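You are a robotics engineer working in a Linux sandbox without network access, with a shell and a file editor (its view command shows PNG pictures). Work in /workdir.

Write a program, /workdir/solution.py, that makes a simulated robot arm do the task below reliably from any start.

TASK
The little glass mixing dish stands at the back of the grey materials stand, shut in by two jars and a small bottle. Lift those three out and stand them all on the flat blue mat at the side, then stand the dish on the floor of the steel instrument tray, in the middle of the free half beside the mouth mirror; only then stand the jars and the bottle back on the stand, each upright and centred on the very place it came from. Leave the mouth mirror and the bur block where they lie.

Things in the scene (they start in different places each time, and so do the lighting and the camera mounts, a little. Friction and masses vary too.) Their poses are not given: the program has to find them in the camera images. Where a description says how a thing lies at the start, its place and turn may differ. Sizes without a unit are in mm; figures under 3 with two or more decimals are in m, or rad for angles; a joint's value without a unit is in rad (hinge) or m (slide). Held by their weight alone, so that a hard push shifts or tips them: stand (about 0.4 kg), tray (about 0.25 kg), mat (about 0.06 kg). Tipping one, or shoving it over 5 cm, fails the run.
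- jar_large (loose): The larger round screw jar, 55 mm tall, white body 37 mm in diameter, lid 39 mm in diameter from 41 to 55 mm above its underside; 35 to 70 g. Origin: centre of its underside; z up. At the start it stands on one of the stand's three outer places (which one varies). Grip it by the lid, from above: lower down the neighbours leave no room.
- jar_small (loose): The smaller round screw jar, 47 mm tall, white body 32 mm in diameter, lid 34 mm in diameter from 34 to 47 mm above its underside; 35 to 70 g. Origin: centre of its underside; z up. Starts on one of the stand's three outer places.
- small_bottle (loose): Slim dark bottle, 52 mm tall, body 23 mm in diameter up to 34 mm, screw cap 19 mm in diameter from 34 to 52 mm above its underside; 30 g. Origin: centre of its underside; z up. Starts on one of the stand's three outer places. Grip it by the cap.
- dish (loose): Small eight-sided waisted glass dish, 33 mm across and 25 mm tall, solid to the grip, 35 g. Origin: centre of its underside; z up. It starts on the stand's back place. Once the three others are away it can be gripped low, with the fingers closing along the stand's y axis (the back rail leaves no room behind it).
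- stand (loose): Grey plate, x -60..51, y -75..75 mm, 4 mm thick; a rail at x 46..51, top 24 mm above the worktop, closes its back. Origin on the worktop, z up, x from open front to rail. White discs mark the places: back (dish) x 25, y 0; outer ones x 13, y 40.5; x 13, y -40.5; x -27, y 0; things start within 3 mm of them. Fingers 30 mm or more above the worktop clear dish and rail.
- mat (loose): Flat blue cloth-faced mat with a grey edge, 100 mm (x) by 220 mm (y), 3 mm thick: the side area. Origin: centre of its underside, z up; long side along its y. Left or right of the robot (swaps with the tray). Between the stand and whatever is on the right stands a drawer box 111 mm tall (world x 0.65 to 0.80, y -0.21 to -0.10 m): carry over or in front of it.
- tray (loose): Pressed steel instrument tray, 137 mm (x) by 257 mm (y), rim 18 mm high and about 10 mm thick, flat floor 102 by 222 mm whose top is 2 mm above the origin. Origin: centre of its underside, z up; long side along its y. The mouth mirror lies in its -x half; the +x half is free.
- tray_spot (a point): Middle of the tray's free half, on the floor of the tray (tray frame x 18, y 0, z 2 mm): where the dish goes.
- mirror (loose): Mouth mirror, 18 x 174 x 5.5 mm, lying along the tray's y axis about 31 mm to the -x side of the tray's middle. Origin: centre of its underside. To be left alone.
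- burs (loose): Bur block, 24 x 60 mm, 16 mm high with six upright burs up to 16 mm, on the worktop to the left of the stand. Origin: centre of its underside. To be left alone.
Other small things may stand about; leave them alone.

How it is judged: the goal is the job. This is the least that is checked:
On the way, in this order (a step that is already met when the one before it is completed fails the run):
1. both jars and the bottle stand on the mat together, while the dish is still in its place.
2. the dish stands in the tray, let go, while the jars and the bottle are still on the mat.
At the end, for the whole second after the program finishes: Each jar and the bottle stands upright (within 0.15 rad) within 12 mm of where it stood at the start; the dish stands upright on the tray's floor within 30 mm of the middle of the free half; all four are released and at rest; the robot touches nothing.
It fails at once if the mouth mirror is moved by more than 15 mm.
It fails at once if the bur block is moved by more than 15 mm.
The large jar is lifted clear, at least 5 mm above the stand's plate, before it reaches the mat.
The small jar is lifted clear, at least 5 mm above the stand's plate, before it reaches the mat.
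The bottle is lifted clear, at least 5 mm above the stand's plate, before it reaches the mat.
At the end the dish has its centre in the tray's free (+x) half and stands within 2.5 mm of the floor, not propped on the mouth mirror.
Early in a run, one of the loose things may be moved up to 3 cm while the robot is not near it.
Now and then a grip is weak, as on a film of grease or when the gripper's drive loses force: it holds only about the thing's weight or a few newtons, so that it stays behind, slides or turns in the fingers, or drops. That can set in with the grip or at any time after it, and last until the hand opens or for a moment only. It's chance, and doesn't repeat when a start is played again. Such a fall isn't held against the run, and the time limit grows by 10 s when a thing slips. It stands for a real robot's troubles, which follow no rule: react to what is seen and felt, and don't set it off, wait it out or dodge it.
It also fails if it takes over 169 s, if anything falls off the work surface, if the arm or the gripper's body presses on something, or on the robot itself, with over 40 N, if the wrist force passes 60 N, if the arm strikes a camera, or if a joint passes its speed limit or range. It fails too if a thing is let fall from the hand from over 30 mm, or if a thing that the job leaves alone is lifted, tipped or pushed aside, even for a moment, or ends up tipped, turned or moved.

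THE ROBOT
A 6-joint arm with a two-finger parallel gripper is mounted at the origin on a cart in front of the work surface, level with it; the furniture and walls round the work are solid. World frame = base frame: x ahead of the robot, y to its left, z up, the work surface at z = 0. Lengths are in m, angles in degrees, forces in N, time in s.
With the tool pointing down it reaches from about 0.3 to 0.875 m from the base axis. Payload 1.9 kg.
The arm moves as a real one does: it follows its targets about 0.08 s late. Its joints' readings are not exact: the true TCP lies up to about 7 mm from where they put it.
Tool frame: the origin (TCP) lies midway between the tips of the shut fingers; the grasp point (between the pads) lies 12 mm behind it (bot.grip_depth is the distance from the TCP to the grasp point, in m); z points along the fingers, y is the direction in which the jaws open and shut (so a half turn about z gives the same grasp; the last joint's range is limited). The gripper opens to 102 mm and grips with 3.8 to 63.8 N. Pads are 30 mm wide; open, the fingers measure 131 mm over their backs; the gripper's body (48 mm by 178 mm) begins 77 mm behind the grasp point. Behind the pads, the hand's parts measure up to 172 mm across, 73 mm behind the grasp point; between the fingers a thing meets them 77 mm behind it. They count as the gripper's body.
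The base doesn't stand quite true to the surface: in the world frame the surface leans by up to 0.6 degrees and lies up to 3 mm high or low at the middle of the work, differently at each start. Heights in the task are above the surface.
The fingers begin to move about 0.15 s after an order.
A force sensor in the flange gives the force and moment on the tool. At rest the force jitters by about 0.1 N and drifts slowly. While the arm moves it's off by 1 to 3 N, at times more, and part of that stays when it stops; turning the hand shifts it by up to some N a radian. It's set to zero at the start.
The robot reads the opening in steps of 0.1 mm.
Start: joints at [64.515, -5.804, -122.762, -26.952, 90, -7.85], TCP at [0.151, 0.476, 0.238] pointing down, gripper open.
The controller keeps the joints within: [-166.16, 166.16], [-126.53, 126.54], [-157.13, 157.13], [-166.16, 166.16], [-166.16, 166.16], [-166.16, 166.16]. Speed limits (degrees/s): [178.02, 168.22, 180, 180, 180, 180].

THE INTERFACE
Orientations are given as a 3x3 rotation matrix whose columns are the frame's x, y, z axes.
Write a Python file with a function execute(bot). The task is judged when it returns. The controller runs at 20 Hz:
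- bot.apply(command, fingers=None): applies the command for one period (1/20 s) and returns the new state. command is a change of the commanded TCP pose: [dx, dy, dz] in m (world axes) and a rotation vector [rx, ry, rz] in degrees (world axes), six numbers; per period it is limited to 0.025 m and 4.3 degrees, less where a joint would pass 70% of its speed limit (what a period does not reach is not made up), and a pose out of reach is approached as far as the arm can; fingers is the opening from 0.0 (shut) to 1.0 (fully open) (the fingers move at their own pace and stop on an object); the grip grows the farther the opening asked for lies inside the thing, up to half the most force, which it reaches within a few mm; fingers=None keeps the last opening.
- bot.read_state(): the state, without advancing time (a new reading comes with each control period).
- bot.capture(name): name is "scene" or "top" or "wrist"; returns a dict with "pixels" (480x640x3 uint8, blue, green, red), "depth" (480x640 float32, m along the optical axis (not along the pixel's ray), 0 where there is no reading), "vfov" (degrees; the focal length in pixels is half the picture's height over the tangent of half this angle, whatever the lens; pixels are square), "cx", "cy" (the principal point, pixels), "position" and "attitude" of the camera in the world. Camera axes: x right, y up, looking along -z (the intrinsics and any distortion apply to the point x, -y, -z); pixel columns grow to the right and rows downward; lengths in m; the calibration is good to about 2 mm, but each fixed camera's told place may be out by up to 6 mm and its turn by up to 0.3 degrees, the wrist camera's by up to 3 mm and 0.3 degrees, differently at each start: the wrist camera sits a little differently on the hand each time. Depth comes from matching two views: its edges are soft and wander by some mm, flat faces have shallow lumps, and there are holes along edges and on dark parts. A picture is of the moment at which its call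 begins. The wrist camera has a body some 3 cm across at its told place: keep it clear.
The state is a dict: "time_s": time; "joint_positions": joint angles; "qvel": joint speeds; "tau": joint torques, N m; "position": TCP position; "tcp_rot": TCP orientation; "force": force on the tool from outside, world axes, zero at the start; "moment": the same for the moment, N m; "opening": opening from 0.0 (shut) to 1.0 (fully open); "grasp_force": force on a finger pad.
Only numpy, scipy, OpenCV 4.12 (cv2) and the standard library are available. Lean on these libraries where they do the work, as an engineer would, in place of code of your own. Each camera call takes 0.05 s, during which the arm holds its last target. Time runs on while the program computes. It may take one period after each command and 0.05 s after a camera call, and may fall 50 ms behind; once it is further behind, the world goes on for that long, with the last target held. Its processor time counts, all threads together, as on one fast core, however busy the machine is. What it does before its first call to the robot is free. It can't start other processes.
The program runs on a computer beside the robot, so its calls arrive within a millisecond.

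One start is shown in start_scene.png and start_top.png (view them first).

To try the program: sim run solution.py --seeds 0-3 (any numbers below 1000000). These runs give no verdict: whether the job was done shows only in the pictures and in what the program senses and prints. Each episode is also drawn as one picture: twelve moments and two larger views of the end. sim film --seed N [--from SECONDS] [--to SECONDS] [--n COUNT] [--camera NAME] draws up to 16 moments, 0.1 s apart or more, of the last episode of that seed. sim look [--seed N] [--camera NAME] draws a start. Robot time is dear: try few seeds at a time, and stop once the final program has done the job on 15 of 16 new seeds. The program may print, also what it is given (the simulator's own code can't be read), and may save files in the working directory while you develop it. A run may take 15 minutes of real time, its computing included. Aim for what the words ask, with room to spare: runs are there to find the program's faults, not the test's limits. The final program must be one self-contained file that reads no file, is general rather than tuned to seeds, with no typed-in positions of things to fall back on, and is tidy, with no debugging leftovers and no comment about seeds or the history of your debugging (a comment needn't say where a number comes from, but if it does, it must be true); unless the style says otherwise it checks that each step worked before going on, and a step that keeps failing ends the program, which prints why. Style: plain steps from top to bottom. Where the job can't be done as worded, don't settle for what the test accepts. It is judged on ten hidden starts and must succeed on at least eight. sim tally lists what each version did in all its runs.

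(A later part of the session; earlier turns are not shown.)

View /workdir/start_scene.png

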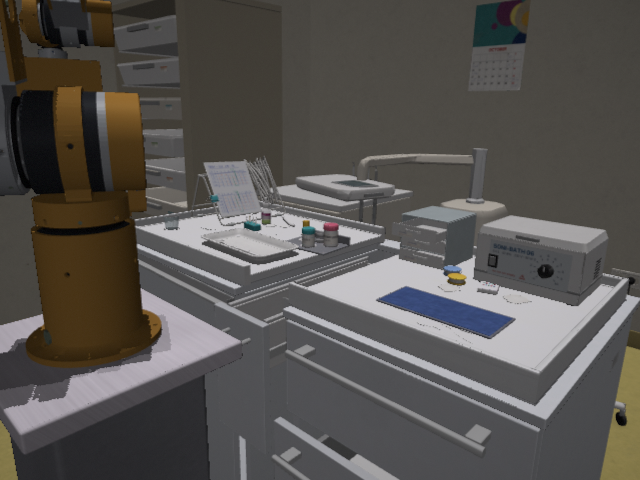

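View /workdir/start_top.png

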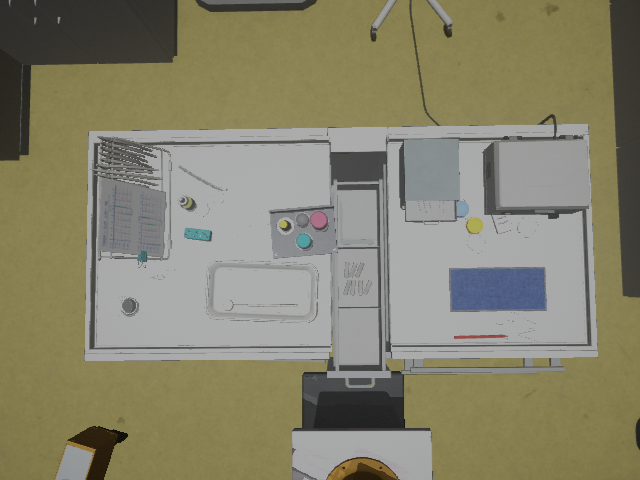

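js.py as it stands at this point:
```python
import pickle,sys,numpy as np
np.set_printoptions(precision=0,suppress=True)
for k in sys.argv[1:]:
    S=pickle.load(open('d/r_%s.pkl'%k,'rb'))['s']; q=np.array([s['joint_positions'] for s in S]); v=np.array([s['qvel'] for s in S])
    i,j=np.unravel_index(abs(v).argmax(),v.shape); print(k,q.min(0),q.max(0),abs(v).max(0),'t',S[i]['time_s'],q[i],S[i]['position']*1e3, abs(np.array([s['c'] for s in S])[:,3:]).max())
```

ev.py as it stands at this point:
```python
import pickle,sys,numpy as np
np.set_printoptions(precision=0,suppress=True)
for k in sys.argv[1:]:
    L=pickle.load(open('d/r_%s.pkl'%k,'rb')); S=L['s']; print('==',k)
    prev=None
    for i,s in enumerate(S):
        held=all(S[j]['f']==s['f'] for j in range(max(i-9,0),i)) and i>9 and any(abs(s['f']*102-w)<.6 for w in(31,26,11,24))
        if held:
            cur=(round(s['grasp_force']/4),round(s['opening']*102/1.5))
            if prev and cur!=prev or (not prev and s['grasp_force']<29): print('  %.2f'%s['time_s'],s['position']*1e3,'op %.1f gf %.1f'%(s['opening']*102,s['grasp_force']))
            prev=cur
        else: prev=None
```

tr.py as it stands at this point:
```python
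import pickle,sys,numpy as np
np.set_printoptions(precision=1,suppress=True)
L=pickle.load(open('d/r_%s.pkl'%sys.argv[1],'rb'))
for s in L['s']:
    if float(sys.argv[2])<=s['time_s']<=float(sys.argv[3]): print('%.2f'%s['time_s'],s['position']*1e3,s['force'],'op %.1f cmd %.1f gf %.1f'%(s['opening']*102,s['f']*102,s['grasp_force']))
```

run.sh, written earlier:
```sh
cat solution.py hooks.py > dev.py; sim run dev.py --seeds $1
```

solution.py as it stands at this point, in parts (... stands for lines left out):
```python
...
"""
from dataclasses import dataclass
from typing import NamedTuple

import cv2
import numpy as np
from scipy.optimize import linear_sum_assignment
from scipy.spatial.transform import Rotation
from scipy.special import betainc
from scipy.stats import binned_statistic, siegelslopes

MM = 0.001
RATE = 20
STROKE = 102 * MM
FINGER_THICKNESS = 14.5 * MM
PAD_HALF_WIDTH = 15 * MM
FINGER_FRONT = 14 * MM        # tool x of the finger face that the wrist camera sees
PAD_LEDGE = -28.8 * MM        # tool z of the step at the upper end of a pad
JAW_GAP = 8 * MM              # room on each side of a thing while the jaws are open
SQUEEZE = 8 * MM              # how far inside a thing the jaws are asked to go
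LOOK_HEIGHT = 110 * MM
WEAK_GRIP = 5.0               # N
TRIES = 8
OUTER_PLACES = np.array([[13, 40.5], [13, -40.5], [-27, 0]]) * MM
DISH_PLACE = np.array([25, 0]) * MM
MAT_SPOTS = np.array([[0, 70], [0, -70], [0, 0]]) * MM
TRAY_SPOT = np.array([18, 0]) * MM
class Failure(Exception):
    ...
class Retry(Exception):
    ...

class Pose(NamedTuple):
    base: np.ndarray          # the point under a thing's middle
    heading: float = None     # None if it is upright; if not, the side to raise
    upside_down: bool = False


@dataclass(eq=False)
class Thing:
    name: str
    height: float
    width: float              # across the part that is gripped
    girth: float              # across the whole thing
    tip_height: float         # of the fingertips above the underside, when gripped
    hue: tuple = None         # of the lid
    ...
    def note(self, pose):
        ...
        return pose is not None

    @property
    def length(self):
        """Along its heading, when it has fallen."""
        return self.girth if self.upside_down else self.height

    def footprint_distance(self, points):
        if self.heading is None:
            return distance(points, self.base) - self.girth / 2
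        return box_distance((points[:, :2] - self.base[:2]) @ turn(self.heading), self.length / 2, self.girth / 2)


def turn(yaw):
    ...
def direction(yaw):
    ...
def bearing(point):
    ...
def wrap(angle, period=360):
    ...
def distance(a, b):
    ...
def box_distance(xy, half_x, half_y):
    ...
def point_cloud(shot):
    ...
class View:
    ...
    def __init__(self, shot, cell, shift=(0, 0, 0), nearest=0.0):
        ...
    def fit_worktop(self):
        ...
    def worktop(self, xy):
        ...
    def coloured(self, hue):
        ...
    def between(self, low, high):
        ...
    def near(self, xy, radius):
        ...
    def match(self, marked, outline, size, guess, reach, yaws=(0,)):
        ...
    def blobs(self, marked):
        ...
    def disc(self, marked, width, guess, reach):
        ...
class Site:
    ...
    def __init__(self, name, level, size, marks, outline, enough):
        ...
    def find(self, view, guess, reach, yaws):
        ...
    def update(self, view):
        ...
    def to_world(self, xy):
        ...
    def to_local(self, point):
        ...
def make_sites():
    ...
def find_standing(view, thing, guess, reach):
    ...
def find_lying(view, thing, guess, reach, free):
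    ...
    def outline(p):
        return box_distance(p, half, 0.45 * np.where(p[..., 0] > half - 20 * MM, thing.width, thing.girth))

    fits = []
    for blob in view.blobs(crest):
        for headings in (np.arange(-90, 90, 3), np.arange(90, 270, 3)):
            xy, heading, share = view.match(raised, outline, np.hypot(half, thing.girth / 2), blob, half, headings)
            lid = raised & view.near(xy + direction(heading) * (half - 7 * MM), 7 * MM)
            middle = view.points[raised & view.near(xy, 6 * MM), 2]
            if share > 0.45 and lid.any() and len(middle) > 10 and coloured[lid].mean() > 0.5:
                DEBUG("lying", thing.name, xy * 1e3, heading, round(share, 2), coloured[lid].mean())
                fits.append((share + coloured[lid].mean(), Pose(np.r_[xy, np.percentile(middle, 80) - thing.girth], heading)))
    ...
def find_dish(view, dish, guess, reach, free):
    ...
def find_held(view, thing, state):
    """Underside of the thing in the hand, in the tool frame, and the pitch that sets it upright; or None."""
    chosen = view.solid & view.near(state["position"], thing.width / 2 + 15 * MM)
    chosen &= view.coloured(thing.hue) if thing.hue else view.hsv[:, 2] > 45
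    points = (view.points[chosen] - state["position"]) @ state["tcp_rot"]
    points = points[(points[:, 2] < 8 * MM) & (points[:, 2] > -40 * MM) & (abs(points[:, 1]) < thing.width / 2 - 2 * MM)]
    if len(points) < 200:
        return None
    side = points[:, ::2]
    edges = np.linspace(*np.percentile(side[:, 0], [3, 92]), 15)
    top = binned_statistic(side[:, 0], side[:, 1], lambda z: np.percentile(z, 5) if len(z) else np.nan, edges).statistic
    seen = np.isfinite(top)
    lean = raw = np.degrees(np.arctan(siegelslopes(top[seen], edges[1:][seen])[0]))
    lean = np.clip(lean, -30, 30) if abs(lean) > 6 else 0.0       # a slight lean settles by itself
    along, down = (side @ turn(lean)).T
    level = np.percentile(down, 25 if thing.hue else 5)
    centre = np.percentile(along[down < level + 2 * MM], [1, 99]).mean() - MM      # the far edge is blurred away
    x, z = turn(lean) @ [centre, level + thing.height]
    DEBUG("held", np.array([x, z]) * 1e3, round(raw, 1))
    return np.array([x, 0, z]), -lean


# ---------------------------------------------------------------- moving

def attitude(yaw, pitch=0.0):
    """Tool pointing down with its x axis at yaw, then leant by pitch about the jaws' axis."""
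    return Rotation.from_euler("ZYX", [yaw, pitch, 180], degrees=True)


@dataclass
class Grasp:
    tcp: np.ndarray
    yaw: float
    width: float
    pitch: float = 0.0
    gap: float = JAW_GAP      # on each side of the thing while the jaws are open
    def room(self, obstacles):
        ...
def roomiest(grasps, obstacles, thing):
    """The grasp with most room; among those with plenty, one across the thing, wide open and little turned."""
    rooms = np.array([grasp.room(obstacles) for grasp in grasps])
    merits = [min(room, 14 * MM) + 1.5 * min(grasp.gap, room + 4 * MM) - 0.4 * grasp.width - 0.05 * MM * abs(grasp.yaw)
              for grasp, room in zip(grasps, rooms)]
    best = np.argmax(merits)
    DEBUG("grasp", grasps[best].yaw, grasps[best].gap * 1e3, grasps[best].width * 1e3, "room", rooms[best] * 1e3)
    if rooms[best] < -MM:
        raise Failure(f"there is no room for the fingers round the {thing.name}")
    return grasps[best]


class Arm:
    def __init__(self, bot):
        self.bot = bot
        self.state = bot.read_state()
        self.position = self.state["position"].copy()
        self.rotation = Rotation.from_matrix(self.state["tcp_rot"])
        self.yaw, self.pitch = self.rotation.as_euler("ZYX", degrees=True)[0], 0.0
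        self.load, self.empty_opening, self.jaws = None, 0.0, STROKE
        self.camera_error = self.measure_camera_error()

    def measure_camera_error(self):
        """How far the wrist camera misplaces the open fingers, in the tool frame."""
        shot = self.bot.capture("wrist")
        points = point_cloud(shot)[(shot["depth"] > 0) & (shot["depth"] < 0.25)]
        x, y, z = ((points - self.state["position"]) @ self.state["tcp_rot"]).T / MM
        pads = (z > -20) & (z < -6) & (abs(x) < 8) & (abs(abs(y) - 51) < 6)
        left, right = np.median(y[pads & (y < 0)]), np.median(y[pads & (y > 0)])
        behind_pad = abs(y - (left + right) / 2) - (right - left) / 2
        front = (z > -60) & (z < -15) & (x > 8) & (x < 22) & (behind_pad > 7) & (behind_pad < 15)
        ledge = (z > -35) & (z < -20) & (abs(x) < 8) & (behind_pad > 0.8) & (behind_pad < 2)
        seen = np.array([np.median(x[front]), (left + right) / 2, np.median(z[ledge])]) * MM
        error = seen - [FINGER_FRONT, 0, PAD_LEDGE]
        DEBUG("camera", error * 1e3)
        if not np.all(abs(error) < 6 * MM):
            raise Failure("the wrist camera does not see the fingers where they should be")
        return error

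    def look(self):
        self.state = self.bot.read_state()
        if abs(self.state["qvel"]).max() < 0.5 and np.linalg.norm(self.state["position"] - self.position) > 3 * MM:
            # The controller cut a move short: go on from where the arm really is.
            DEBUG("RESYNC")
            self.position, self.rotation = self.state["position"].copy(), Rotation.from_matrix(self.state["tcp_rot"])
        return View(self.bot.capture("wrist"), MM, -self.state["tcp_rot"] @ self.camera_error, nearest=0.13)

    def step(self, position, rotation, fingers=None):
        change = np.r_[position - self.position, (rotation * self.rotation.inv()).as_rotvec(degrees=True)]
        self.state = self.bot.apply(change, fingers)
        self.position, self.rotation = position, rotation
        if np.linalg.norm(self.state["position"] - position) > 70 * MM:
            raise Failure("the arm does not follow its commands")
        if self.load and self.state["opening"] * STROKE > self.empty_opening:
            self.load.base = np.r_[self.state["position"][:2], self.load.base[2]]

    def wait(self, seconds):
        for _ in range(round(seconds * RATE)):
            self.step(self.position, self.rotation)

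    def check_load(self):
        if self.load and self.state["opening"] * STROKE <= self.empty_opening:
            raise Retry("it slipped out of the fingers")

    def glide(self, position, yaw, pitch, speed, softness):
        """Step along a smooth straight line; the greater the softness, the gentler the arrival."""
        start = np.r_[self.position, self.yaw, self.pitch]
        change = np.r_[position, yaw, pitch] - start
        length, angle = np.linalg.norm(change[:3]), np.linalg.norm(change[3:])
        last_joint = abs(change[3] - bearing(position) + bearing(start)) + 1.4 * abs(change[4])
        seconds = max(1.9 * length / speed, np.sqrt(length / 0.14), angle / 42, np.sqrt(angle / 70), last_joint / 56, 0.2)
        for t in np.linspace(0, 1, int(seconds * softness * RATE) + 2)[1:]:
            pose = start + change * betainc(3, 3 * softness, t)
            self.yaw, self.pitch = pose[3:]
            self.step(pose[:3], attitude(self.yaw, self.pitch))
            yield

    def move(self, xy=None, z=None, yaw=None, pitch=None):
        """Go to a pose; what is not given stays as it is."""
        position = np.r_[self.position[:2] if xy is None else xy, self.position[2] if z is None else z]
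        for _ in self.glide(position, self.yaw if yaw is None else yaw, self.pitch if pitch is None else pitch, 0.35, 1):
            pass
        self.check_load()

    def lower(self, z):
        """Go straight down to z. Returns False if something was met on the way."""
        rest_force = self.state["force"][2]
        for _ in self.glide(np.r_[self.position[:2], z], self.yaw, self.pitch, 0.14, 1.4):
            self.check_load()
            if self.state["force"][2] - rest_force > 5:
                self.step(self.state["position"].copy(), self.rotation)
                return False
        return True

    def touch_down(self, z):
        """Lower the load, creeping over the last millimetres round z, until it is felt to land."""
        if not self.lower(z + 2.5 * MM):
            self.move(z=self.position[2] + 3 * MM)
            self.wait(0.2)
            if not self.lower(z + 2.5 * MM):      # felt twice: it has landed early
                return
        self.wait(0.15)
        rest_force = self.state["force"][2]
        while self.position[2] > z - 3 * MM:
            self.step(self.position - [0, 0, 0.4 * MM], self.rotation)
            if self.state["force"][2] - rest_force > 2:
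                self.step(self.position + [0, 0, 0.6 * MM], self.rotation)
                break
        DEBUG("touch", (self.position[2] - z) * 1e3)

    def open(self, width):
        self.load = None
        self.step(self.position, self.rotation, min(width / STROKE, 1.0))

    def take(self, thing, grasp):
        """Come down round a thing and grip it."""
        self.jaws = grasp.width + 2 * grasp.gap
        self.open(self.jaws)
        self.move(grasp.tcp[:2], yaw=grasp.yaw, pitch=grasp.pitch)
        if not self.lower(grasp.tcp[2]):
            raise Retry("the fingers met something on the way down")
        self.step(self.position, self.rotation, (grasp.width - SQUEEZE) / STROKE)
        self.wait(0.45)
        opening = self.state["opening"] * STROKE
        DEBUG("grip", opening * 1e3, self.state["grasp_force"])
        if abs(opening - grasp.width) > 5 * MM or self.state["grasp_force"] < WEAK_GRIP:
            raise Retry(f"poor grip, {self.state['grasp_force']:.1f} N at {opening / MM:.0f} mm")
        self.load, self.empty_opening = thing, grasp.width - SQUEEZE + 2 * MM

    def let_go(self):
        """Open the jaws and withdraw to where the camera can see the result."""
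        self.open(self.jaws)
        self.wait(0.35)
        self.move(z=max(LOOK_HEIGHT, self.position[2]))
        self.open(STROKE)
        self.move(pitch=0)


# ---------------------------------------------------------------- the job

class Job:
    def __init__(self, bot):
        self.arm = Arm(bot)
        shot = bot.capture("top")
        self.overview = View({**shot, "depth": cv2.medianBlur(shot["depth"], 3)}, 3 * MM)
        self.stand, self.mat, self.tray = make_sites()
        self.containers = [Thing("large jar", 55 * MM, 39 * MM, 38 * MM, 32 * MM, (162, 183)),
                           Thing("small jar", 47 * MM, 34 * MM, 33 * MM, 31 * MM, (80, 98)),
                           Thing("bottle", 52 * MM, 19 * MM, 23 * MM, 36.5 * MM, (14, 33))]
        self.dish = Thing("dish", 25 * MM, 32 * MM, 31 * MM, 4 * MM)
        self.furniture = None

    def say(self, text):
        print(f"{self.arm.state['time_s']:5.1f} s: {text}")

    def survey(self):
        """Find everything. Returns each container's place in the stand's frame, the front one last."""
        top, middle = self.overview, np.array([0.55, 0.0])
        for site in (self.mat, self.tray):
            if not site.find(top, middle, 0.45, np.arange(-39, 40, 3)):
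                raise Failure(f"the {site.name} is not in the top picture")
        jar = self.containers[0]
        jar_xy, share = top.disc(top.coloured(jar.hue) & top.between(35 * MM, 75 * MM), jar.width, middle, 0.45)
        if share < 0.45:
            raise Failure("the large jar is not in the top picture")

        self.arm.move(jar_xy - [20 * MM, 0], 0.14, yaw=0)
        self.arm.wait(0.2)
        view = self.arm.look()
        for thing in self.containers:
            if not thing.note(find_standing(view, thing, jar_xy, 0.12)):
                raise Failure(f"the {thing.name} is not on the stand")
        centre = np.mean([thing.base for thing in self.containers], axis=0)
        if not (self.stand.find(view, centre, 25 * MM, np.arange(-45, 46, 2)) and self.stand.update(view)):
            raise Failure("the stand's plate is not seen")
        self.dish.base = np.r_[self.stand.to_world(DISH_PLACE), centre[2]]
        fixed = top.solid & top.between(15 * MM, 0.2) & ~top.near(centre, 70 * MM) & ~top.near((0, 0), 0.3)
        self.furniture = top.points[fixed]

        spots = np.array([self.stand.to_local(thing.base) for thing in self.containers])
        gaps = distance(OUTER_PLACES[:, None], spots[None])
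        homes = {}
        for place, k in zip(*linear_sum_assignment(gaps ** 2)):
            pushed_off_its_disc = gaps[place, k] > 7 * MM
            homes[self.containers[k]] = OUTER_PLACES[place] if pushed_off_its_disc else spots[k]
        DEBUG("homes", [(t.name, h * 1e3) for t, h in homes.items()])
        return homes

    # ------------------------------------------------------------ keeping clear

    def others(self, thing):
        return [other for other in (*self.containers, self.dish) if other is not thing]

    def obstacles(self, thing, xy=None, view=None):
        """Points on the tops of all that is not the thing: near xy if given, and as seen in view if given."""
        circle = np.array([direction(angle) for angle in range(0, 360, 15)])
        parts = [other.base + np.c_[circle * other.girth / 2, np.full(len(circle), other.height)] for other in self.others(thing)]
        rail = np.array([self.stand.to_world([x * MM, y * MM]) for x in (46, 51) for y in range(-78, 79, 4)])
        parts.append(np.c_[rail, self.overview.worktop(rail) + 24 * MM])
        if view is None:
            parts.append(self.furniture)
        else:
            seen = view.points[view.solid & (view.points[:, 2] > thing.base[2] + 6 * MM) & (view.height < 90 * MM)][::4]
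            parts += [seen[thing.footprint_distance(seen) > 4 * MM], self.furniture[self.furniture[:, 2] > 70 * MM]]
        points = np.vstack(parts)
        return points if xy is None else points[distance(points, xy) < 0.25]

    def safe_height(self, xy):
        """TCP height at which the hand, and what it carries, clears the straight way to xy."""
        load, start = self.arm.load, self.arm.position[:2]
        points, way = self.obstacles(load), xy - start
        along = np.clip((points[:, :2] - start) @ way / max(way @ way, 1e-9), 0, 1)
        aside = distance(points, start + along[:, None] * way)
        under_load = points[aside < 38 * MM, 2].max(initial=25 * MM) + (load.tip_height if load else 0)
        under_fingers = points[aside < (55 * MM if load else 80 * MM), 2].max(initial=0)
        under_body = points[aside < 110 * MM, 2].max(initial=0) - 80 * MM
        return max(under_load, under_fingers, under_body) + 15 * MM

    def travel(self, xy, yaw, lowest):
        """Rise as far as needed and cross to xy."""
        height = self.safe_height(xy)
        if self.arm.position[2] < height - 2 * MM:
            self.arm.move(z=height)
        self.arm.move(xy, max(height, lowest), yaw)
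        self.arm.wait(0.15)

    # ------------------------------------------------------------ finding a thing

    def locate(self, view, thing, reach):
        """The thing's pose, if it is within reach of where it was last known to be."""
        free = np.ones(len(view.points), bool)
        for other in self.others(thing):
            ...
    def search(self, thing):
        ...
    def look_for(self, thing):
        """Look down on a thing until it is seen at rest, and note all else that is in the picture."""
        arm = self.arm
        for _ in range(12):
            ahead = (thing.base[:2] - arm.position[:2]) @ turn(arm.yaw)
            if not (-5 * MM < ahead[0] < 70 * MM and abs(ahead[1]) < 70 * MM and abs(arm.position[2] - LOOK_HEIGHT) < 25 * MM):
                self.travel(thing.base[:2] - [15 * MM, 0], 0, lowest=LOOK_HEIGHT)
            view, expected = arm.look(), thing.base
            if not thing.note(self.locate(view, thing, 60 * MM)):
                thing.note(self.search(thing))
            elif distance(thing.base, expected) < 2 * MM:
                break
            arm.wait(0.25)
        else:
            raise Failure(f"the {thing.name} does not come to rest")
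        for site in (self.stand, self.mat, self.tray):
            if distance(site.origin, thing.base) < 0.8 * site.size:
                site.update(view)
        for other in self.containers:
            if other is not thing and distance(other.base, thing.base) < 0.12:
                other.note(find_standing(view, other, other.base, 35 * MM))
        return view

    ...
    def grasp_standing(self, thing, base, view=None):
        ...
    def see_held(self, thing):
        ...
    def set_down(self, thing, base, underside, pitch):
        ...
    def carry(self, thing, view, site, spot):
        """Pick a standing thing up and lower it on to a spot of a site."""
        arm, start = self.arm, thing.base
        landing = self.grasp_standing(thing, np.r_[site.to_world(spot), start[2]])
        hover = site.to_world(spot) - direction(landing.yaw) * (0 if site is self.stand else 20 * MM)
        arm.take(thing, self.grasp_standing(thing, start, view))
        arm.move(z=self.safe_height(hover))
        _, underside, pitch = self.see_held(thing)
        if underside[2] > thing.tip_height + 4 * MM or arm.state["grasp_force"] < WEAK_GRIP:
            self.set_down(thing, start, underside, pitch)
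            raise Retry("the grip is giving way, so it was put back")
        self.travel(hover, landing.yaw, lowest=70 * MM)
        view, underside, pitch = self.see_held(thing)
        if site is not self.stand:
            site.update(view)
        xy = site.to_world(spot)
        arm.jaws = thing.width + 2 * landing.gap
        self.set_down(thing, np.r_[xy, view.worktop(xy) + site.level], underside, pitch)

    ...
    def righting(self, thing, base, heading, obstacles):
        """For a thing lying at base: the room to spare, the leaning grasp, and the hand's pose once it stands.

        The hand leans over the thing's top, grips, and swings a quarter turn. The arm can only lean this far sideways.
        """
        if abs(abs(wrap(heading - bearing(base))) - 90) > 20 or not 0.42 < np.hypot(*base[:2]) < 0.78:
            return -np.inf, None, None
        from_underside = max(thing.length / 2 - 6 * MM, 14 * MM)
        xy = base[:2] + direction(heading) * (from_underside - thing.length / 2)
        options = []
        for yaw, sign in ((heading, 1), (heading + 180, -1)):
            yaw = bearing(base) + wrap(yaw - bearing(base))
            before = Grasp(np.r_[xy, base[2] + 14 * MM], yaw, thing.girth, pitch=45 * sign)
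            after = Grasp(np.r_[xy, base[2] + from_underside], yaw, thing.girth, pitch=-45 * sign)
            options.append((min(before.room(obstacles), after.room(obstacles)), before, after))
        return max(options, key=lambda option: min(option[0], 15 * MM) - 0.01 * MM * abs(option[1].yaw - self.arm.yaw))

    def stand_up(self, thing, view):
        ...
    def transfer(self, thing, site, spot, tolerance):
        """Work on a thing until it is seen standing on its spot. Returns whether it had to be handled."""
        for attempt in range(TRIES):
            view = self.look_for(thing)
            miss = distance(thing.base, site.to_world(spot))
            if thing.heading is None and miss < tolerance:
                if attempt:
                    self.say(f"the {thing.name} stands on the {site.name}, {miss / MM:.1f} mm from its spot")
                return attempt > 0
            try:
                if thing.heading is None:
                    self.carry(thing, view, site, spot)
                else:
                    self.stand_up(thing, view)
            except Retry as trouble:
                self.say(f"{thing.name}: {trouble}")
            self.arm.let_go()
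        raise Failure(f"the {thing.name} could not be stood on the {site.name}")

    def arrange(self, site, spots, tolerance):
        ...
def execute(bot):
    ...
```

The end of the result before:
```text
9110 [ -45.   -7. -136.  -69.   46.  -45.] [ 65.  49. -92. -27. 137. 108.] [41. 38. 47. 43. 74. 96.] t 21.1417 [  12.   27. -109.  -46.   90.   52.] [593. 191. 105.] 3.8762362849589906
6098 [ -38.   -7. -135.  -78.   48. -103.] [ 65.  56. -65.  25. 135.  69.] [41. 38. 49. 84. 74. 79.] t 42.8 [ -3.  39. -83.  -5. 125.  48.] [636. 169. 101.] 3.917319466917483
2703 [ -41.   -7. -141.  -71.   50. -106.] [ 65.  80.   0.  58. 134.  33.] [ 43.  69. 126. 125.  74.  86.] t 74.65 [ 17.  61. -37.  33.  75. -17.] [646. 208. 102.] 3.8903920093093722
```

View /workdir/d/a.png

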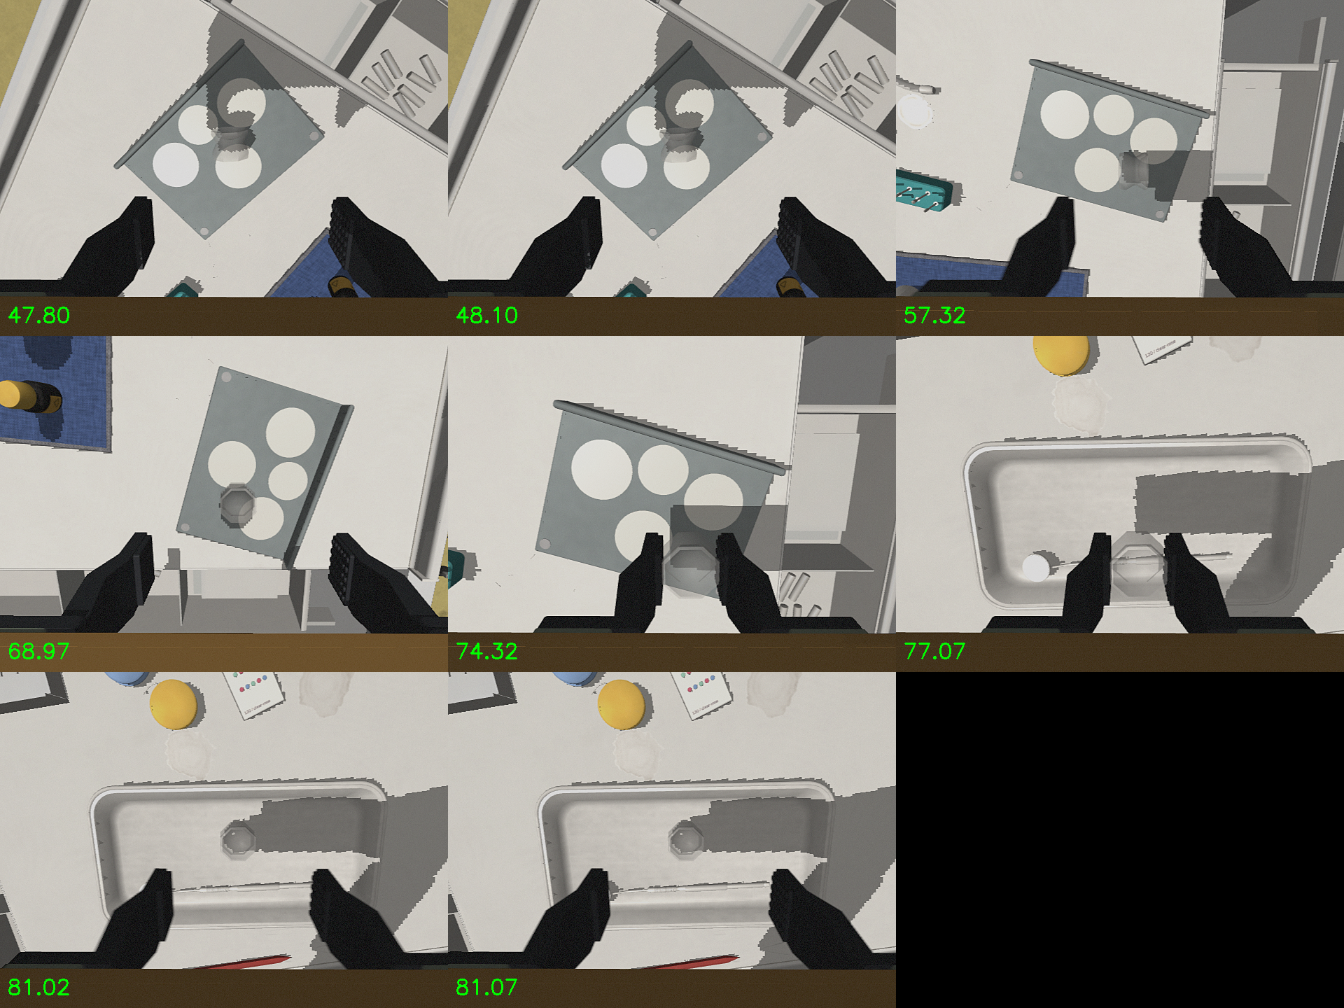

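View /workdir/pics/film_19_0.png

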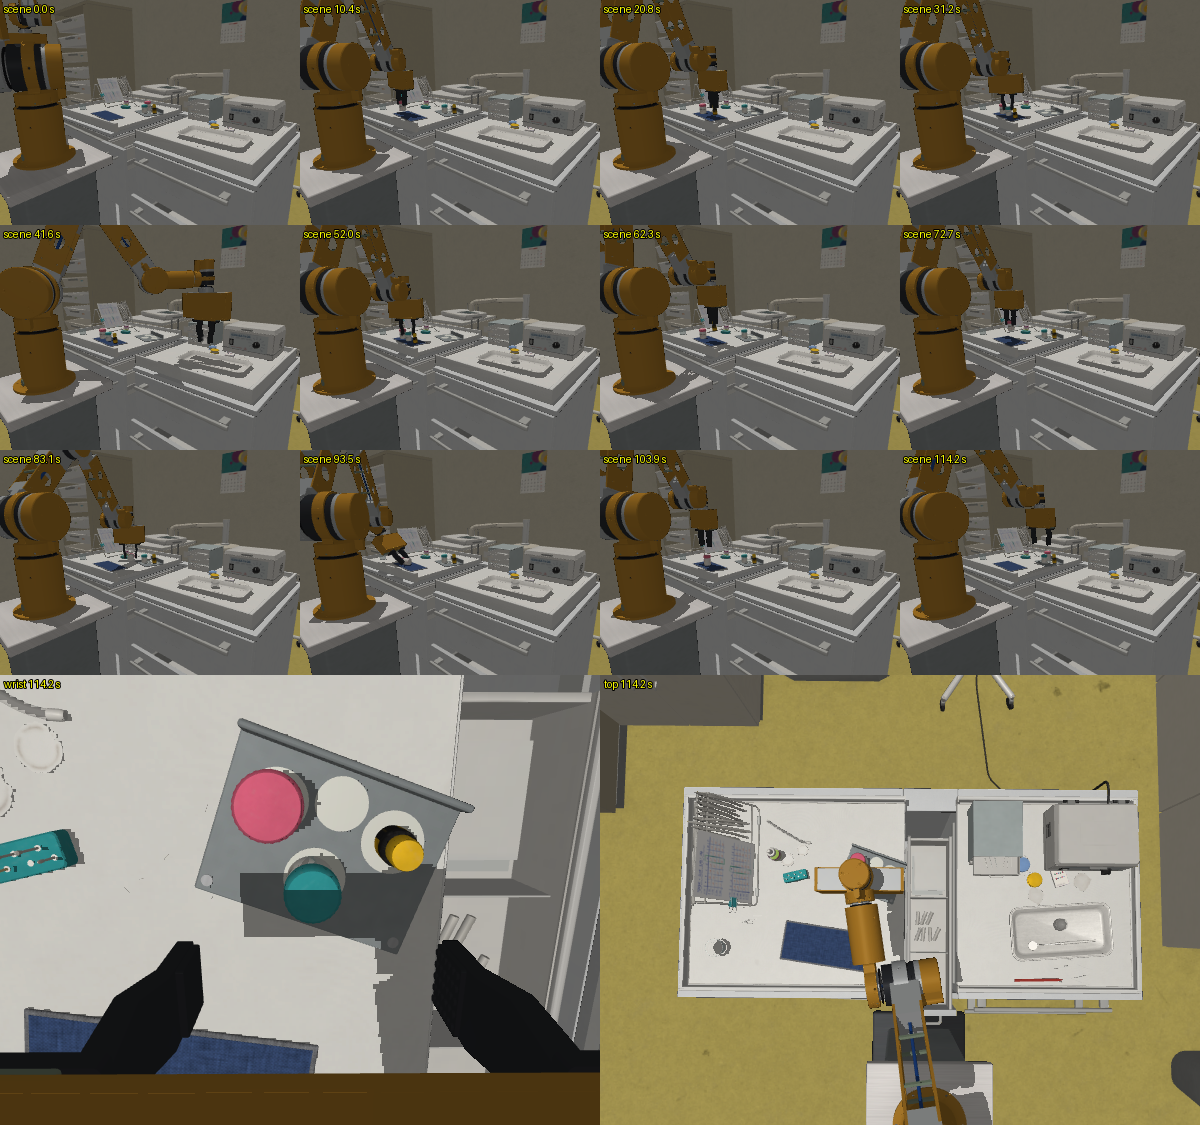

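```bash
cd /workdir; python3 - <<'E'
s=open('solution.py').read()
def rep(a,b):
    global s
    assert a in s,a
    s=s.replace(a,b)
rep("from scipy.spatial.transform","from scipy.spatial import KDTree\nfrom scipy.spatial.transform")
# bowed routes
rep('''    def glide(self, position, yaw, pitch, speed, softness):
        """Step along a smooth straight line; the greater the softness, the gentler the arrival."""''','''    def glide(self, position, yaw, pitch, speed, softness, bow=0.0):
        """Step smoothly along a route; the greater the softness, the gentler the arrival."""''')
rep("""            pose = start + change * betainc(3, 3 * softness, t)
            self.yaw, self.pitch = pose[3:]
            self.step(pose[:3], attitude(self.yaw, self.pitch))""","""            done = betainc(3, 3 * softness, t)
            self.yaw, self.pitch = start[3:] + change[3:] * done
            self.step(route(start[:3], position, bow, done), attitude(self.yaw, self.pitch))""")
rep("def move(self, xy=None, z=None, yaw=None, pitch=None):","def move(self, xy=None, z=None, yaw=None, pitch=None, bow=0.0):")
rep("""        for _ in self.glide(position, self.yaw if yaw is None else yaw, self.pitch if pitch is None else pitch, 0.35, 1):""","""        yaw, pitch = self.yaw if yaw is None else yaw, self.pitch if pitch is None else pitch
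        for _ in self.glide(position, yaw, pitch, speed=0.35, softness=1, bow=bow):""")
rep("self.pitch, 0.14, 1.4)","self.pitch, speed=0.14, softness=1.4)")
rep('''@dataclass
class Grasp:''','''def route(start, end, bow, done):
    """The point a share of the way from start to end, on a line whose middle bows towards the robot."""
    point = start + (end - start) * done
    point[0] -= bow * np.sin(np.pi * done)
    return point


@dataclass
class Grasp:''')
a=s.index("    def safe_height"); b=s.index("    # ------------------------------------------------------------ finding a thing")
s=s[:a]+'''    def lowest_route(self, xy):
        """The TCP height at which the hand and its load clear the way to xy, and the bow that allows it."""
        load, start = self.arm.load, self.arm.position[:2]
        points, routes = self.obstacles(load), []
        for bow in (0, 30 * MM, 60 * MM) if abs(xy[1] - start[1]) > 0.3 else (0,):
            way = [route(start, xy, bow, done) for done in np.linspace(0, 1, 80)]
            aside = KDTree(way).query(points[:, :2], distance_upper_bound=0.12)[0]
            under_load = points[aside < 38 * MM, 2].max(initial=25 * MM) + (load.tip_height if load else 0)
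            under_fingers = points[aside < (55 * MM if load else 80 * MM), 2].max(initial=0)
            under_body = points[aside < 110 * MM, 2].max(initial=0) - 80 * MM
            routes.append((max(under_load, under_fingers, under_body) + 15 * MM, bow))
        return min(routes, key=lambda each: each[0] + 0.1 * each[1])

    def travel(self, xy, yaw, lowest):
        """Rise as far as needed and cross to xy."""
        height, bow = self.lowest_route(xy)
        DEBUG("route", height * 1e3, bow * 1e3)
        if self.arm.position[2] < height - 2 * MM:
            self.arm.move(z=height)
        self.arm.move(xy, max(height, lowest), yaw, bow=bow)
        self.arm.wait(0.15)

'''+s[b:]
rep("arm.move(z=self.safe_height(hover))","arm.move(z=self.lowest_route(hover)[0])")
# neighbours
rep("""                other.note(find_standing(view, other, other.base, 35 * MM))""","""                other.note(self.locate(view, other, 45 * MM))""")
rep("""            if share > 0.45 and lid.any() and len(middle) > 10 and coloured[lid].mean() > 0.5:
                DEBUG("lying", thing.name, xy * 1e3, heading, round(share, 2), coloured[lid].mean())
                fits.append((share + coloured[lid].mean(), Pose(np.r_[xy, np.percentile(middle, 80) - thing.girth], heading)))""","""            if share < 0.45 or not lid.any() or len(middle) < 10:
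                continue
            top, lid_share = np.percentile(middle, 80), coloured[lid].mean()
            if lid_share > 0.5 and top - view.worktop(xy) < thing.height - MM:
                DEBUG("lying", thing.name, xy * 1e3, heading, round(share, 2), lid_share)
                fits.append((share + lid_share, Pose(np.r_[xy, top - thing.girth], heading)))""")
rep("""        circle = np.array([direction(angle) for angle in range(0, 360, 15)])
        parts = [other.base + np.c_[circle * other.girth / 2, np.full(len(circle), other.height)] for other in self.others(thing)]
""","""        parts = [other.top_outline() for other in self.others(thing)]
""")
rep('''    def footprint_distance''','''    def top_outline(self):
        angles = np.radians(np.arange(0, 360, 10))
        radius, height = (self.girth / 2, self.height) if self.heading is None else (self.length / 2 + 3 * MM, self.girth)
        return self.base + np.c_[radius * np.cos(angles), radius * np.sin(angles), np.full(len(angles), height)]

    def footprint_distance''')
rep("""        return box_distance((points[:, :2] - self.base[:2])""","""        return box_distance((points[..., :2] - self.base[:2])""")
rep("""            try:
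                if thing.heading is None:""","""            blocked = any(other.footprint_distance(site.to_world(spot)) < thing.girth / 2 + 2 * MM for other in self.others(thing))
            if thing.heading is None and blocked:
                self.say(f"the {thing.name} must wait until its spot is clear")
                return True
            try:
                if thing.heading is None:""")
rep("Returns whether it had to be handled.","Returns False if it stood there already.")
rep("""            ahead = (thing.base[:2] - arm.position[:2]) @ turn(arm.yaw)
            if not (-5 * MM < ahead[0] < 70 * MM and abs(ahead[1]) < 70 * MM and abs(arm.position[2] - LOOK_HEIGHT) < 25 * MM):""","""            ahead, aside = (thing.base[:2] - arm.position[:2]) @ turn(arm.yaw)
            clear_of_fingers = -8 * MM < ahead < 70 * MM and abs(aside) < 35 * MM + ahead
            if not clear_of_fingers or abs(arm.position[2] - LOOK_HEIGHT) > 25 * MM:""")
rep("""        self.move(pitch=0)
""","""        self.move(pitch=0)
        self.wait(0.1)
""")
rep("0.42 < np.hypot(*base[:2]) < 0.78","0.42 < np.hypot(*base[:2]) < 0.72")
rep("lean = np.clip(lean, -30, 30) if abs(lean) > 6 else 0.0       # a slight lean settles by itself","lean = lean if abs(lean) > 6 else 0.0       # a slight lean settles by itself")
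rep("return np.array([x, 0, z]), -lean","return np.array([x, 0, z]), np.clip(-lean, -20, 20)")
open('solution.py','w').write(s)
E
cat > inj2.py <<'E'

# development only: loosen or tilt the n-th grip
_take=Arm.take; _n=[0]
def _bad_take(self,thing,g):
    _n[0]+=1; how=PLAN.get(_n[0])
    if how and how[0]=='tilt':
        g.pitch=how[1]; g.tcp=g.tcp+[0,0,.003]; _take(self,thing,g); self.move(z=self.position[2]+.03); self.move(pitch=0); print('INJECT tilt',thing.name); return
    _take(self,thing,g)
    if how:
        print('INJECT',how,thing.name); self.load=None
        self.step(self.position,self.rotation,(g.width+.004)/STROKE); self.wait(.3); self.move(z=self.position[2]+how[1]); self.wait(.1)
        self.step(self.position,self.rotation,(g.width-SQUEEZE)/STROKE); self.wait(.3); self.load=thing
Arm.take=_bad_take
E
rm d/r_*; (cat solution.py hooks.py; echo "PLAN={1:('slide',.009),3:('slide',.03),5:('tilt',15),6:('slide',.012),7:('tilt',-14),8:('tilt',-15),9:('tilt',16)}"; cat inj2.py) > dev.py; sim run dev.py --seeds 7; grep -h -E "##|held|touch|route|lying|RESY" d/r_*.txt
```

```text
seed 7: ran (113.12 s, 0.92 s of it while the program computed)
  peaks (forces smoothed over 0.04 s; joint_speed as a share of its limit): {'wrist_N': 6.54, 'joint_speed': 0.67}
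  printed:
    INJECT ('slide', 0.009) small jar
     10.8 s: small jar: the grip is giving way, so it was put back
     21.0 s: the small jar stands on the mat, 2.5 mm from its spot
    INJECT ('slide', 0.03) bottle
     27.2 s: bottle: it slipped out of the fingers
     36.8 s: the bottle stands on the mat, 1.0 mm from its spot
    INJECT tilt large jar
     47.0 s: the large jar stands on the mat, 2.0 mm from its spot
    INJECT ('slide', 0.012) dish
     55.7 s: dish: it slipped out of the fingers
    INJECT tilt dish
     68.6 s: the dish stands on the tray, 1.0 mm from its spot
    INJECT tilt large jar
     81.1 s: the large jar stands on the stand, 1.0 mm from its spot
    INJECT tilt bottle
     99.9 s: the bottle stands on the stand, 1.0 mm from its spot
    110.3 s: the small jar stands on the stand, 2.0 mm from its spot
    Done.
    log d/r_7268
seed 7 drawn, picture: /workdir/pics/film_20_7.png
1 run
  3.37 route 71.86 0.00
  6.76 ## INJECT ('slide', 0.009) small jar
  8.56 held [-0.6 40.9] 1.30
 10.81 touch -0.10
 10.81 ##  10.8 s: small jar: the grip is giving way, so it was put back
 15.54 held [ 0.5 31.3] 0.80
 15.54 route 103.38 0.00
 17.14 held [ 0.3 31.2] 1.20
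 19.49 touch -0.90
 21.04 ##  21.0 s: the small jar stands on the mat, 2.5 mm from its spot
 21.04 route 72.38 0.00
 25.34 ## INJECT ('slide', 0.03) bottle
 27.19 ##  27.2 s: bottle: it slipped out of the fingers
 31.24 held [ 0.4 36.7] 1.90
 31.24 route 108.85 0.00
 32.84 held [ 0.5 36.7] 3.00
 35.29 touch -0.50
 36.84 ##  36.8 s: the bottle stands on the mat, 1.0 mm from its spot
 36.84 route 72.35 0.00
 41.69 ## INJECT tilt large jar
 41.94 held [ 9.6 33.4] -14.20
 41.94 route 72.00 0.00
 43.39 held [ 8.9 33.6] -13.30
 45.24 touch -0.50
 46.99 ##  47.0 s: the large jar stands on the mat, 2.0 mm from its spot
 46.99 route 71.27 0.00
 48.33 route 71.07 0.00
 49.27 route 71.15 0.00
 54.17 ## INJECT ('slide', 0.012) dish
 55.73 ##  55.7 s: dish: it slipped out of the fingers
 61.17 ## INJECT tilt dish
 61.42 held [-0.8  8. ] 16.60
 61.42 route 44.43 0.00
 64.03 held [-0.1  8.4] 14.50
 66.62 touch -1.30
 68.58 ##  68.6 s: the dish stands on the tray, 1.0 mm from its spot
 68.58 route 71.15 0.00
 75.64 ## INJECT tilt large jar
 75.89 held [-9.6 33.9] 14.90
 75.89 route 72.00 0.00
 77.29 held [-9.7 33.9] 15.30
 79.29 touch -1.30
 81.09 ##  81.1 s: the large jar stands on the stand, 1.0 mm from its spot
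 81.09 route 72.00 0.00
 86.04 ## INJECT tilt bottle
 86.59 held [ 4.9 38.6] -8.40
 86.59 route 108.50 0.00
 88.09 held [ 5.4 38.6] -9.00
 90.39 touch 0.30
 95.54 held [-0.2 36.4] 2.20
 95.54 route 108.85 0.00
 96.14 held [-0.1 36.4] 1.10
 98.39 touch -0.50
 99.94 ##  99.9 s: the bottle stands on the stand, 1.0 mm from its spot
 99.94 route 72.38 0.00
104.94 held [ 0.6 31. ] 0.80
104.94 route 103.38 0.00
106.54 held [ 0.5 31.1] 0.60
108.79 touch -0.50
110.34 ## 110.3 s: the small jar stands on the stand, 2.0 mm from its spot
110.34 route 72.35 0.00
111.39 ## Done.
```

```bash
cd /workdir; python3 js.py 7268; rm d/r_*; sh run.sh 10-17 | grep -v -E "stands on the (mat|stand), [012]\.|drawn"; python3 ev.py $(ls d/r_*.pkl | sed 's/.*r_//;s/.pkl//'); grep -H -E "RESY|lying" d/r_*.txt
```

```text
7268 [ -37.   -7. -145. -104.   85.  -42.] [ 65.  49. -90. -18. 100.  31.] [ 42.  48.  69. 119.  34.  73.] t 75.4417 [  20.   23. -142.  -82.   92.  -15.] [420. 232.  59.] 3.8345148533950644
seed 10: ran (82.74 s, 0.69 s of it while the program computed)
  peaks (forces smoothed over 0.04 s; joint_speed as a share of its limit): {'wrist_N': 6.79, 'joint_speed': 0.41}
  printed:
     48.3 s: the dish stands on the tray, 0.0 mm from its spot
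    Done.
    log d/r_833
seed 11: ran (83.98 s, 0.68 s of it while the program computed)
  peaks (forces smoothed over 0.04 s; joint_speed as a share of its limit): {'wrist_N': 6.01, 'joint_speed': 0.26}
  printed:
     49.1 s: the dish stands on the tray, 1.4 mm from its spot
    Done.
    log d/r_4548
seed 12: ran (78.96 s, 0.71 s of it while the program computed)
  peaks (forces smoothed over 0.04 s; joint_speed as a share of its limit): {'wrist_N': 7.46, 'joint_speed': 0.31}
  printed:
     46.4 s: the dish stands on the tray, 0.0 mm from its spot
    Done.
    log d/r_4403
seed 13: ran (86.29 s, 0.69 s of it while the program computed)
  peaks (forces smoothed over 0.04 s; joint_speed as a share of its limit): {'wrist_N': 5.88, 'joint_speed': 0.35}
  printed:
     40.6 s: dish: poor grip, 2.5 N at 31 mm
     53.0 s: the dish stands on the tray, 0.0 mm from its spot
    Done.
    log d/r_474
seed 14: ran (97.31 s, 1.01 s of it while the program computed)
  peaks (forces smoothed over 0.04 s; joint_speed as a share of its limit): {'wrist_N': 3.89, 'joint_speed': 0.42}
  printed:
     55.2 s: the dish stands on the tray, 1.4 mm from its spot
    Done.
    log d/r_2392
seed 15: ran (98.69 s, 0.89 s of it while the program computed)
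  peaks (forces smoothed over 0.04 s; joint_speed as a share of its limit): {'wrist_N': 5.51, 'joint_speed': 0.43}
  printed:
     56.8 s: the dish stands on the tray, 1.4 mm from its spot
    Done.
    log d/r_9955
seed 16: ran (82.41 s, 0.66 s of it while the program computed)
  peaks (forces smoothed over 0.04 s; joint_speed as a share of its limit): {'wrist_N': 6.49, 'joint_speed': 0.43}
  printed:
     48.4 s: the dish stands on the tray, 1.0 mm from its spot
    Done.
    log d/r_8416
seed 17: ran (98.52 s, 1.02 s of it while the program computed)
  peaks (forces smoothed over 0.04 s; joint_speed as a share of its limit): {'wrist_N': 5.29, 'joint_speed': 0.42}
  printed:
     56.2 s: the dish stands on the tray, 1.0 mm from its spot
     95.8 s: the small jar stands on the stand, 3.2 mm from its spot
    Done.
    log d/r_6546
8 run
== 2392
== 4403
== 4548
== 474
  40.60 [673. 185.   4.] op 30.5 gf 2.5
  48.05 [ 484. -250.   69.] op 30.5 gf 7.6
  48.10 [ 482. -260.   69.] op 30.5 gf 2.7
  48.15 [ 480. -269.   70.] op 30.3 gf 32.1
== 6546
== 833
== 8416
== 9955
```

```bash
cd /workdir; python3 tr.py 474 40.1 41 | head -16; python3 tr.py 474 43 48.5 | awk '{k=$(NF-4)" "$NF; if(k!=p)print; p=k}'; grep -h grip d/r_*.txt | awk '$3>29 && $3<32.5' | awk '{printf "%s/%s ",$3,$4}'; echo; grep -E "homes|camera" d/r_6546.txt; tail -42 d/r_6546.txt; grep -h route d/r_6546.txt d/r_9955.txt| tr '\n' ';'
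```

```text
40.10 [673.  185.1   4.3] [2.9 2.4 0.1] op 47.9 cmd 48.0 gf 0.0
40.15 [673.  185.1   4.2] [3.  2.6 0.1] op 47.9 cmd 24.0 gf 0.0
40.20 [673.  185.1   4.2] [3.  2.4 0.1] op 47.9 cmd 24.0 gf 0.0
40.25 [672.9 185.1   4.2] [2.8 2.4 0.2] op 47.9 cmd 24.0 gf 0.0
40.30 [672.9 185.1   4.1] [3.1 2.2 0.4] op 41.5 cmd 24.0 gf 0.0
40.35 [672.9 185.1   4.1] [3.  1.9 0.8] op 31.5 cmd 24.0 gf 32.8
40.40 [672.9 185.1   4.1] [2.9 2.2 1. ] op 31.3 cmd 24.0 gf 31.9
40.45 [672.9 185.1   4.1] [2.9 2.1 0.7] op 31.3 cmd 24.0 gf 31.9
40.50 [672.9 185.1   4.1] [2.9 2.1 0.9] op 31.3 cmd 24.0 gf 31.9
40.55 [672.9 185.1   4.1] [3.  2.3 0.7] op 30.5 cmd 24.0 gf 7.6
40.60 [672.9 185.1   4. ] [3.2 2.2 0.4] op 30.5 cmd 24.0 gf 2.5
40.65 [672.9 185.1   4. ] [3.3 2.2 0.3] op 30.5 cmd 48.0 gf 2.2
40.70 [672.9 185.1   4. ] [3.2 2.4 0.4] op 30.5 cmd 48.0 gf 2.1
40.75 [672.9 185.1   4. ] [3.5 2.5 0.2] op 30.5 cmd 48.0 gf 2.1
40.80 [672.8 185.1   4. ] [3.2 2.3 0.2] op 37.0 cmd 48.0 gf 0.0
40.85 [672.8 185.1   3.9] [3.2 2.3 0.1] op 44.2 cmd 48.0 gf 0.0
43.00 [673.8 185.2 108.4] [3.5 1.9 1.1] op 48.1 cmd 48.0 gf 0.0
43.05 [673.9 185.2 106. ] [3.  2.8 0.4] op 47.9 cmd 48.0 gf 0.0
44.90 [672.9 185.1   4. ] [2.9 1.7 0.3] op 41.5 cmd 24.0 gf 0.0
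44.95 [672.9 185.1   4. ] [2.9 2.  0.3] op 31.1 cmd 24.0 gf 0.0
45.00 [672.9 185.1   3.9] [2.7 1.9 0.9] op 30.3 cmd 24.0 gf 31.9
48.05 [ 484.5 -249.8   69.1] [3.1 1.9 0. ] op 30.5 cmd 24.0 gf 7.6
48.10 [ 482.1 -259.7   69.4] [3.2 1.8 0.8] op 30.5 cmd 24.0 gf 2.7
48.15 [ 480.  -268.8   69.7] [ 3.1  2.2 -0.6] op 30.3 cmd 24.0 gf 32.1
48.20 [ 478.2 -277.1   70. ] [ 3.2  1.8 -1.1] op 30.3 cmd 24.0 gf 31.9
31.20/31.90 31.47/31.90 31.60/31.90 30.52/2.51 30.25/31.90 31.33/31.90 31.60/31.90 31.60/31.90 31.47/31.90 
  0.00 camera [ 2.3  0.  -1.3]
  3.40 homes [('small jar', array([15.1, 41.1])), ('bottle', array([ 10.3, -41.6])), ('large jar', array([-28.5,   0.2]))]
 73.53 bottle [ 468.2 -403. ] 0.64
 73.53 mat [ 466. -333.] 1 0.75
 73.53 grasp -20 8.00 19.00 room 14.32
 73.53 grasp 0 8.00 19.00 room 66.46
 76.05 grip 17.96 31.87
 76.75 held [-1.1 36.3] 1.30
 76.75 route 96.22 0.00
 79.80 held [-1.2 36.2] 2.60
 81.80 touch -0.10
 83.35 bottle [642.3  92.9] 0.65
 83.35 stand [635.3 136.3] -6 0.66
 83.35 large jar [608. 139.] 0.8
 83.35 ##  83.3 s: the bottle stands on the stand, 1.4 mm from its spot
 83.35 route 71.42 30.00
 85.80 small jar [ 461.6 -265. ] 0.79
 85.80 mat [ 464. -334.] 1 0.81
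 85.80 grasp 0 8.00 34.00 room 11.90
 85.80 grasp 0 8.00 34.00 room 69.17
 88.40 grip 33.36 31.90
 89.15 held [ 0.2 30.9] 0.70
 89.15 route 102.42 0.00
 92.00 held [ 0.2 30.9] 0.70
 94.25 touch -0.50
 95.80 small jar [655.7 176.7] 0.81
 95.80 stand [635.3 134.3] -5 0.65
 95.80 large jar [607. 139.] 0.83
 95.80 bottle [643.3  90.9] 0.36
 95.80 ##  95.8 s: the small jar stands on the stand, 3.2 mm from its spot
 95.80 route 71.50 0.00
 96.86 large jar [607. 139.] 0.81
 96.86 stand [635.3 134.3] -6 0.8
 96.86 small jar [654.7 176.7] 0.79
 96.86 bottle [641.3  90.9] 0.66
 96.86 bottle [640.3  91.9] 0.67
 96.86 stand [635.3 134.3] -6 0.8
 96.86 large jar [607. 139.] 0.82
 96.86 small jar [655.7 176.7] 0.79
 96.86 small jar [655.7 176.7] 0.78
 96.86 stand [635.3 134.3] -6 0.79
 96.86 large jar [607. 139.] 0.81
 96.86 bottle [641.3  91.9] 0.66
 96.86 ## Done.
  3.40 route 71.02 0.00;  7.67 route 102.46 0.00; 14.53 route 71.46 30.00; 20.23 route 107.86 0.00; 27.43 route 71.36 0.00; 33.77 route 91.09 0.00; 40.42 route 66.43 0.00; 41.67 route 66.07 0.00; 42.92 route 66.75 0.00; 43.92 route 66.39 30.00; 50.67 route 44.67 0.00; 56.23 route 66.39 0.00; 63.68 route 91.45 0.00; 70.23 route 71.28 30.00; 76.75 route 96.22 0.00; 83.35 route 71.42 30.00; 89.15 route 102.42 0.00; 95.80 route 71.50 0.00;  3.30 route 67.75 0.00;  7.38 route 96.10 0.00; 14.38 route 64.21 0.00; 20.53 route 100.71 0.00; 27.63 route 64.21 0.00; 34.08 route 95.21 0.00; 40.88 route 64.91 0.00; 41.98 route 64.10 0.00; 43.18 route 64.10 0.00; 44.13 route 64.74 0.00; 51.25 route 44.69 0.00; 56.75 route 64.74 0.00; 63.88 route 95.72 0.00; 70.53 route 64.72 0.00; 77.14 route 101.22 0.00; 83.84 route 64.72 0.00; 89.59 route 96.62 0.00; 96.09 route 68.01 0.00;
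```

```bash
cd /workdir; for f in d/r_*.txt; do echo $f; for n in stand mat tray; do grep -E "^ *[0-9.]+ $n \[" $f | sed -n '1p;$p' | tr '\n' '|'; echo; done; grep homes $f; done; for n in "large jar" "small jar" bottle dish stand mat tray; do echo $n $(grep -h -E "^ *[0-9.]+ $n \[" d/r_*.txt | awk '{print $NF}' | sort -n | head -8); done; grep -h "grasp" d/r_*.txt | awk '{print $NF}' | sort -n | head -5; grep -h held d/r_*.txt | awk '{print $NF}' | sort -n | sed -n '1,3p;$p'
```

```text
d/r_2392.txt
  3.35 stand [653.  185.7] 15 0.78| 95.59 stand [654.  186.7] 14 0.82|
  0.00 mat [ 478. -267.] -6 0.97| 84.83 mat [ 493. -274.] -8 0.76|
  0.00 tray [448. 333.] 6 0.84| 55.17 tray [446. 325.] 4 0.57|
  3.35 homes [('bottle', array([12.7, 42.5])), ('small jar', array([ 14.4, -37.3])), ('large jar', array([-25.6,   0.5]))]
d/r_4403.txt
  3.25 stand [613.3 201. ] -13 0.7| 77.27 stand [614.3 201. ] -13 0.82|
  0.00 mat [430. 234.] 0 0.99| 67.91 mat [410. 235.] 0 0.78|
  0.00 tray [ 499. -240.] -6 0.83| 46.42 tray [ 494. -241.] -7 0.58|
  3.25 homes [('large jar', array([12. , 39.7])), ('small jar', array([ 14.2, -40.8])), ('bottle', array([-24. ,   4.7]))]
d/r_4548.txt
  3.36 stand [605. 140.] -9 0.71| 82.32 stand [606. 140.] -9 0.81|
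  0.00 mat [421. 267.] 3 0.96| 73.11 mat [413. 291.] 2 0.77|
  0.00 tray [ 451. -339.] -3 0.86| 49.09 tray [ 452. -339.] -4 0.59|
  3.36 homes [('large jar', array([12. , 39.4])), ('small jar', array([ 14.3, -39.2])), ('bottle', array([-26.8,   2.8]))]
d/r_474.txt
  3.52 stand [650. 189.] -11 0.67| 84.62 stand [650. 189.] -10 0.82|
  0.00 mat [442. 273.] 6 0.95| 75.12 mat [426. 242.] 5 0.78|
  0.00 tray [ 472. -318.] -9 0.87| 52.95 tray [ 463. -318.] -9 0.58|
  3.52 homes [('large jar', array([13.1, 40.9])), ('small jar', array([  8. , -45.3])), ('bottle', array([-27. ,   3.4]))]
d/r_6546.txt
  3.40 stand [635.3 134.3] -5 0.77| 96.86 stand [635.3 134.3] -6 0.79|
  0.00 mat [ 463. -315.] 0 0.93| 85.80 mat [ 464. -334.] 1 0.81|
  0.00 tray [472. 252.] 0 0.89| 56.23 tray [472. 245.] 2 0.58|
  3.40 homes [('small jar', array([15.1, 41.1])), ('bottle', array([ 10.3, -41.6])), ('large jar', array([-28.5,   0.2]))]
d/r_833.txt
  3.45 stand [638.7 139.7] -13 0.76| 81.06 stand [638.7 139.7] -14 0.8|
  0.00 mat [433. 237.] -3 0.96| 71.56 mat [434. 212.] -3 0.85|
  0.00 tray [ 490. -342.] 3 0.82| 48.28 tray [ 484. -342.] 6 0.56|
  3.45 homes [('bottle', array([14.1, 44.1])), ('small jar', array([ 14. , -42.5])), ('large jar', array([-25.2,  -0.8]))]
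d/r_8416.txt
  3.40 stand [652.3 161.7] -7 0.8| 80.76 stand [652.3 161.7] -6 0.82|
  0.00 mat [460. 222.] 3 0.97| 71.25 mat [451. 207.] 3 0.8|
  0.00 tray [ 439. -300.] 6 0.82| 48.42 tray [ 436. -293.] 6 0.58|
  3.40 homes [('small jar', array([12.6, 42.2])), ('bottle', array([ 11.3, -37.6])), ('large jar', array([-27.7,   1. ]))]
d/r_9955.txt
  3.30 stand [625.7 208.3] -19 0.69| 97.04 stand [626.7 208.3] -19 0.82|
  0.00 mat [ 454. -279.] 6 0.96| 86.24 mat [ 469. -264.] 6 0.77|
  0.00 tray [457. 270.] -3 0.84| 56.75 tray [454. 265.] -3 0.58|
  3.30 homes [('large jar', array([14.6, 38.5])), ('bottle', array([ 10.3, -38.1])), ('small jar', array([-24.9,  -0.5]))]
large jar 0.64 0.7 0.71 0.76 0.77 0.77 0.77 0.78
small jar 0.4 0.41 0.49 0.57 0.63 0.64 0.7 0.72
bottle 0.25 0.36 0.52 0.54 0.58 0.6 0.61 0.62
dish 0.69 0.73 0.73 0.74 0.74 0.74 0.74 0.74
stand 0.64 0.65 0.65 0.66 0.66 0.66 0.66 0.66
mat 0.45 0.45 0.52 0.52 0.53 0.55 0.55 0.55
tray 0.56 0.56 0.57 0.57 0.57 0.57 0.57 0.58
11.87
11.90
12.00
12.17
12.51
-1.90
-1.40
-1.00
5.70
```

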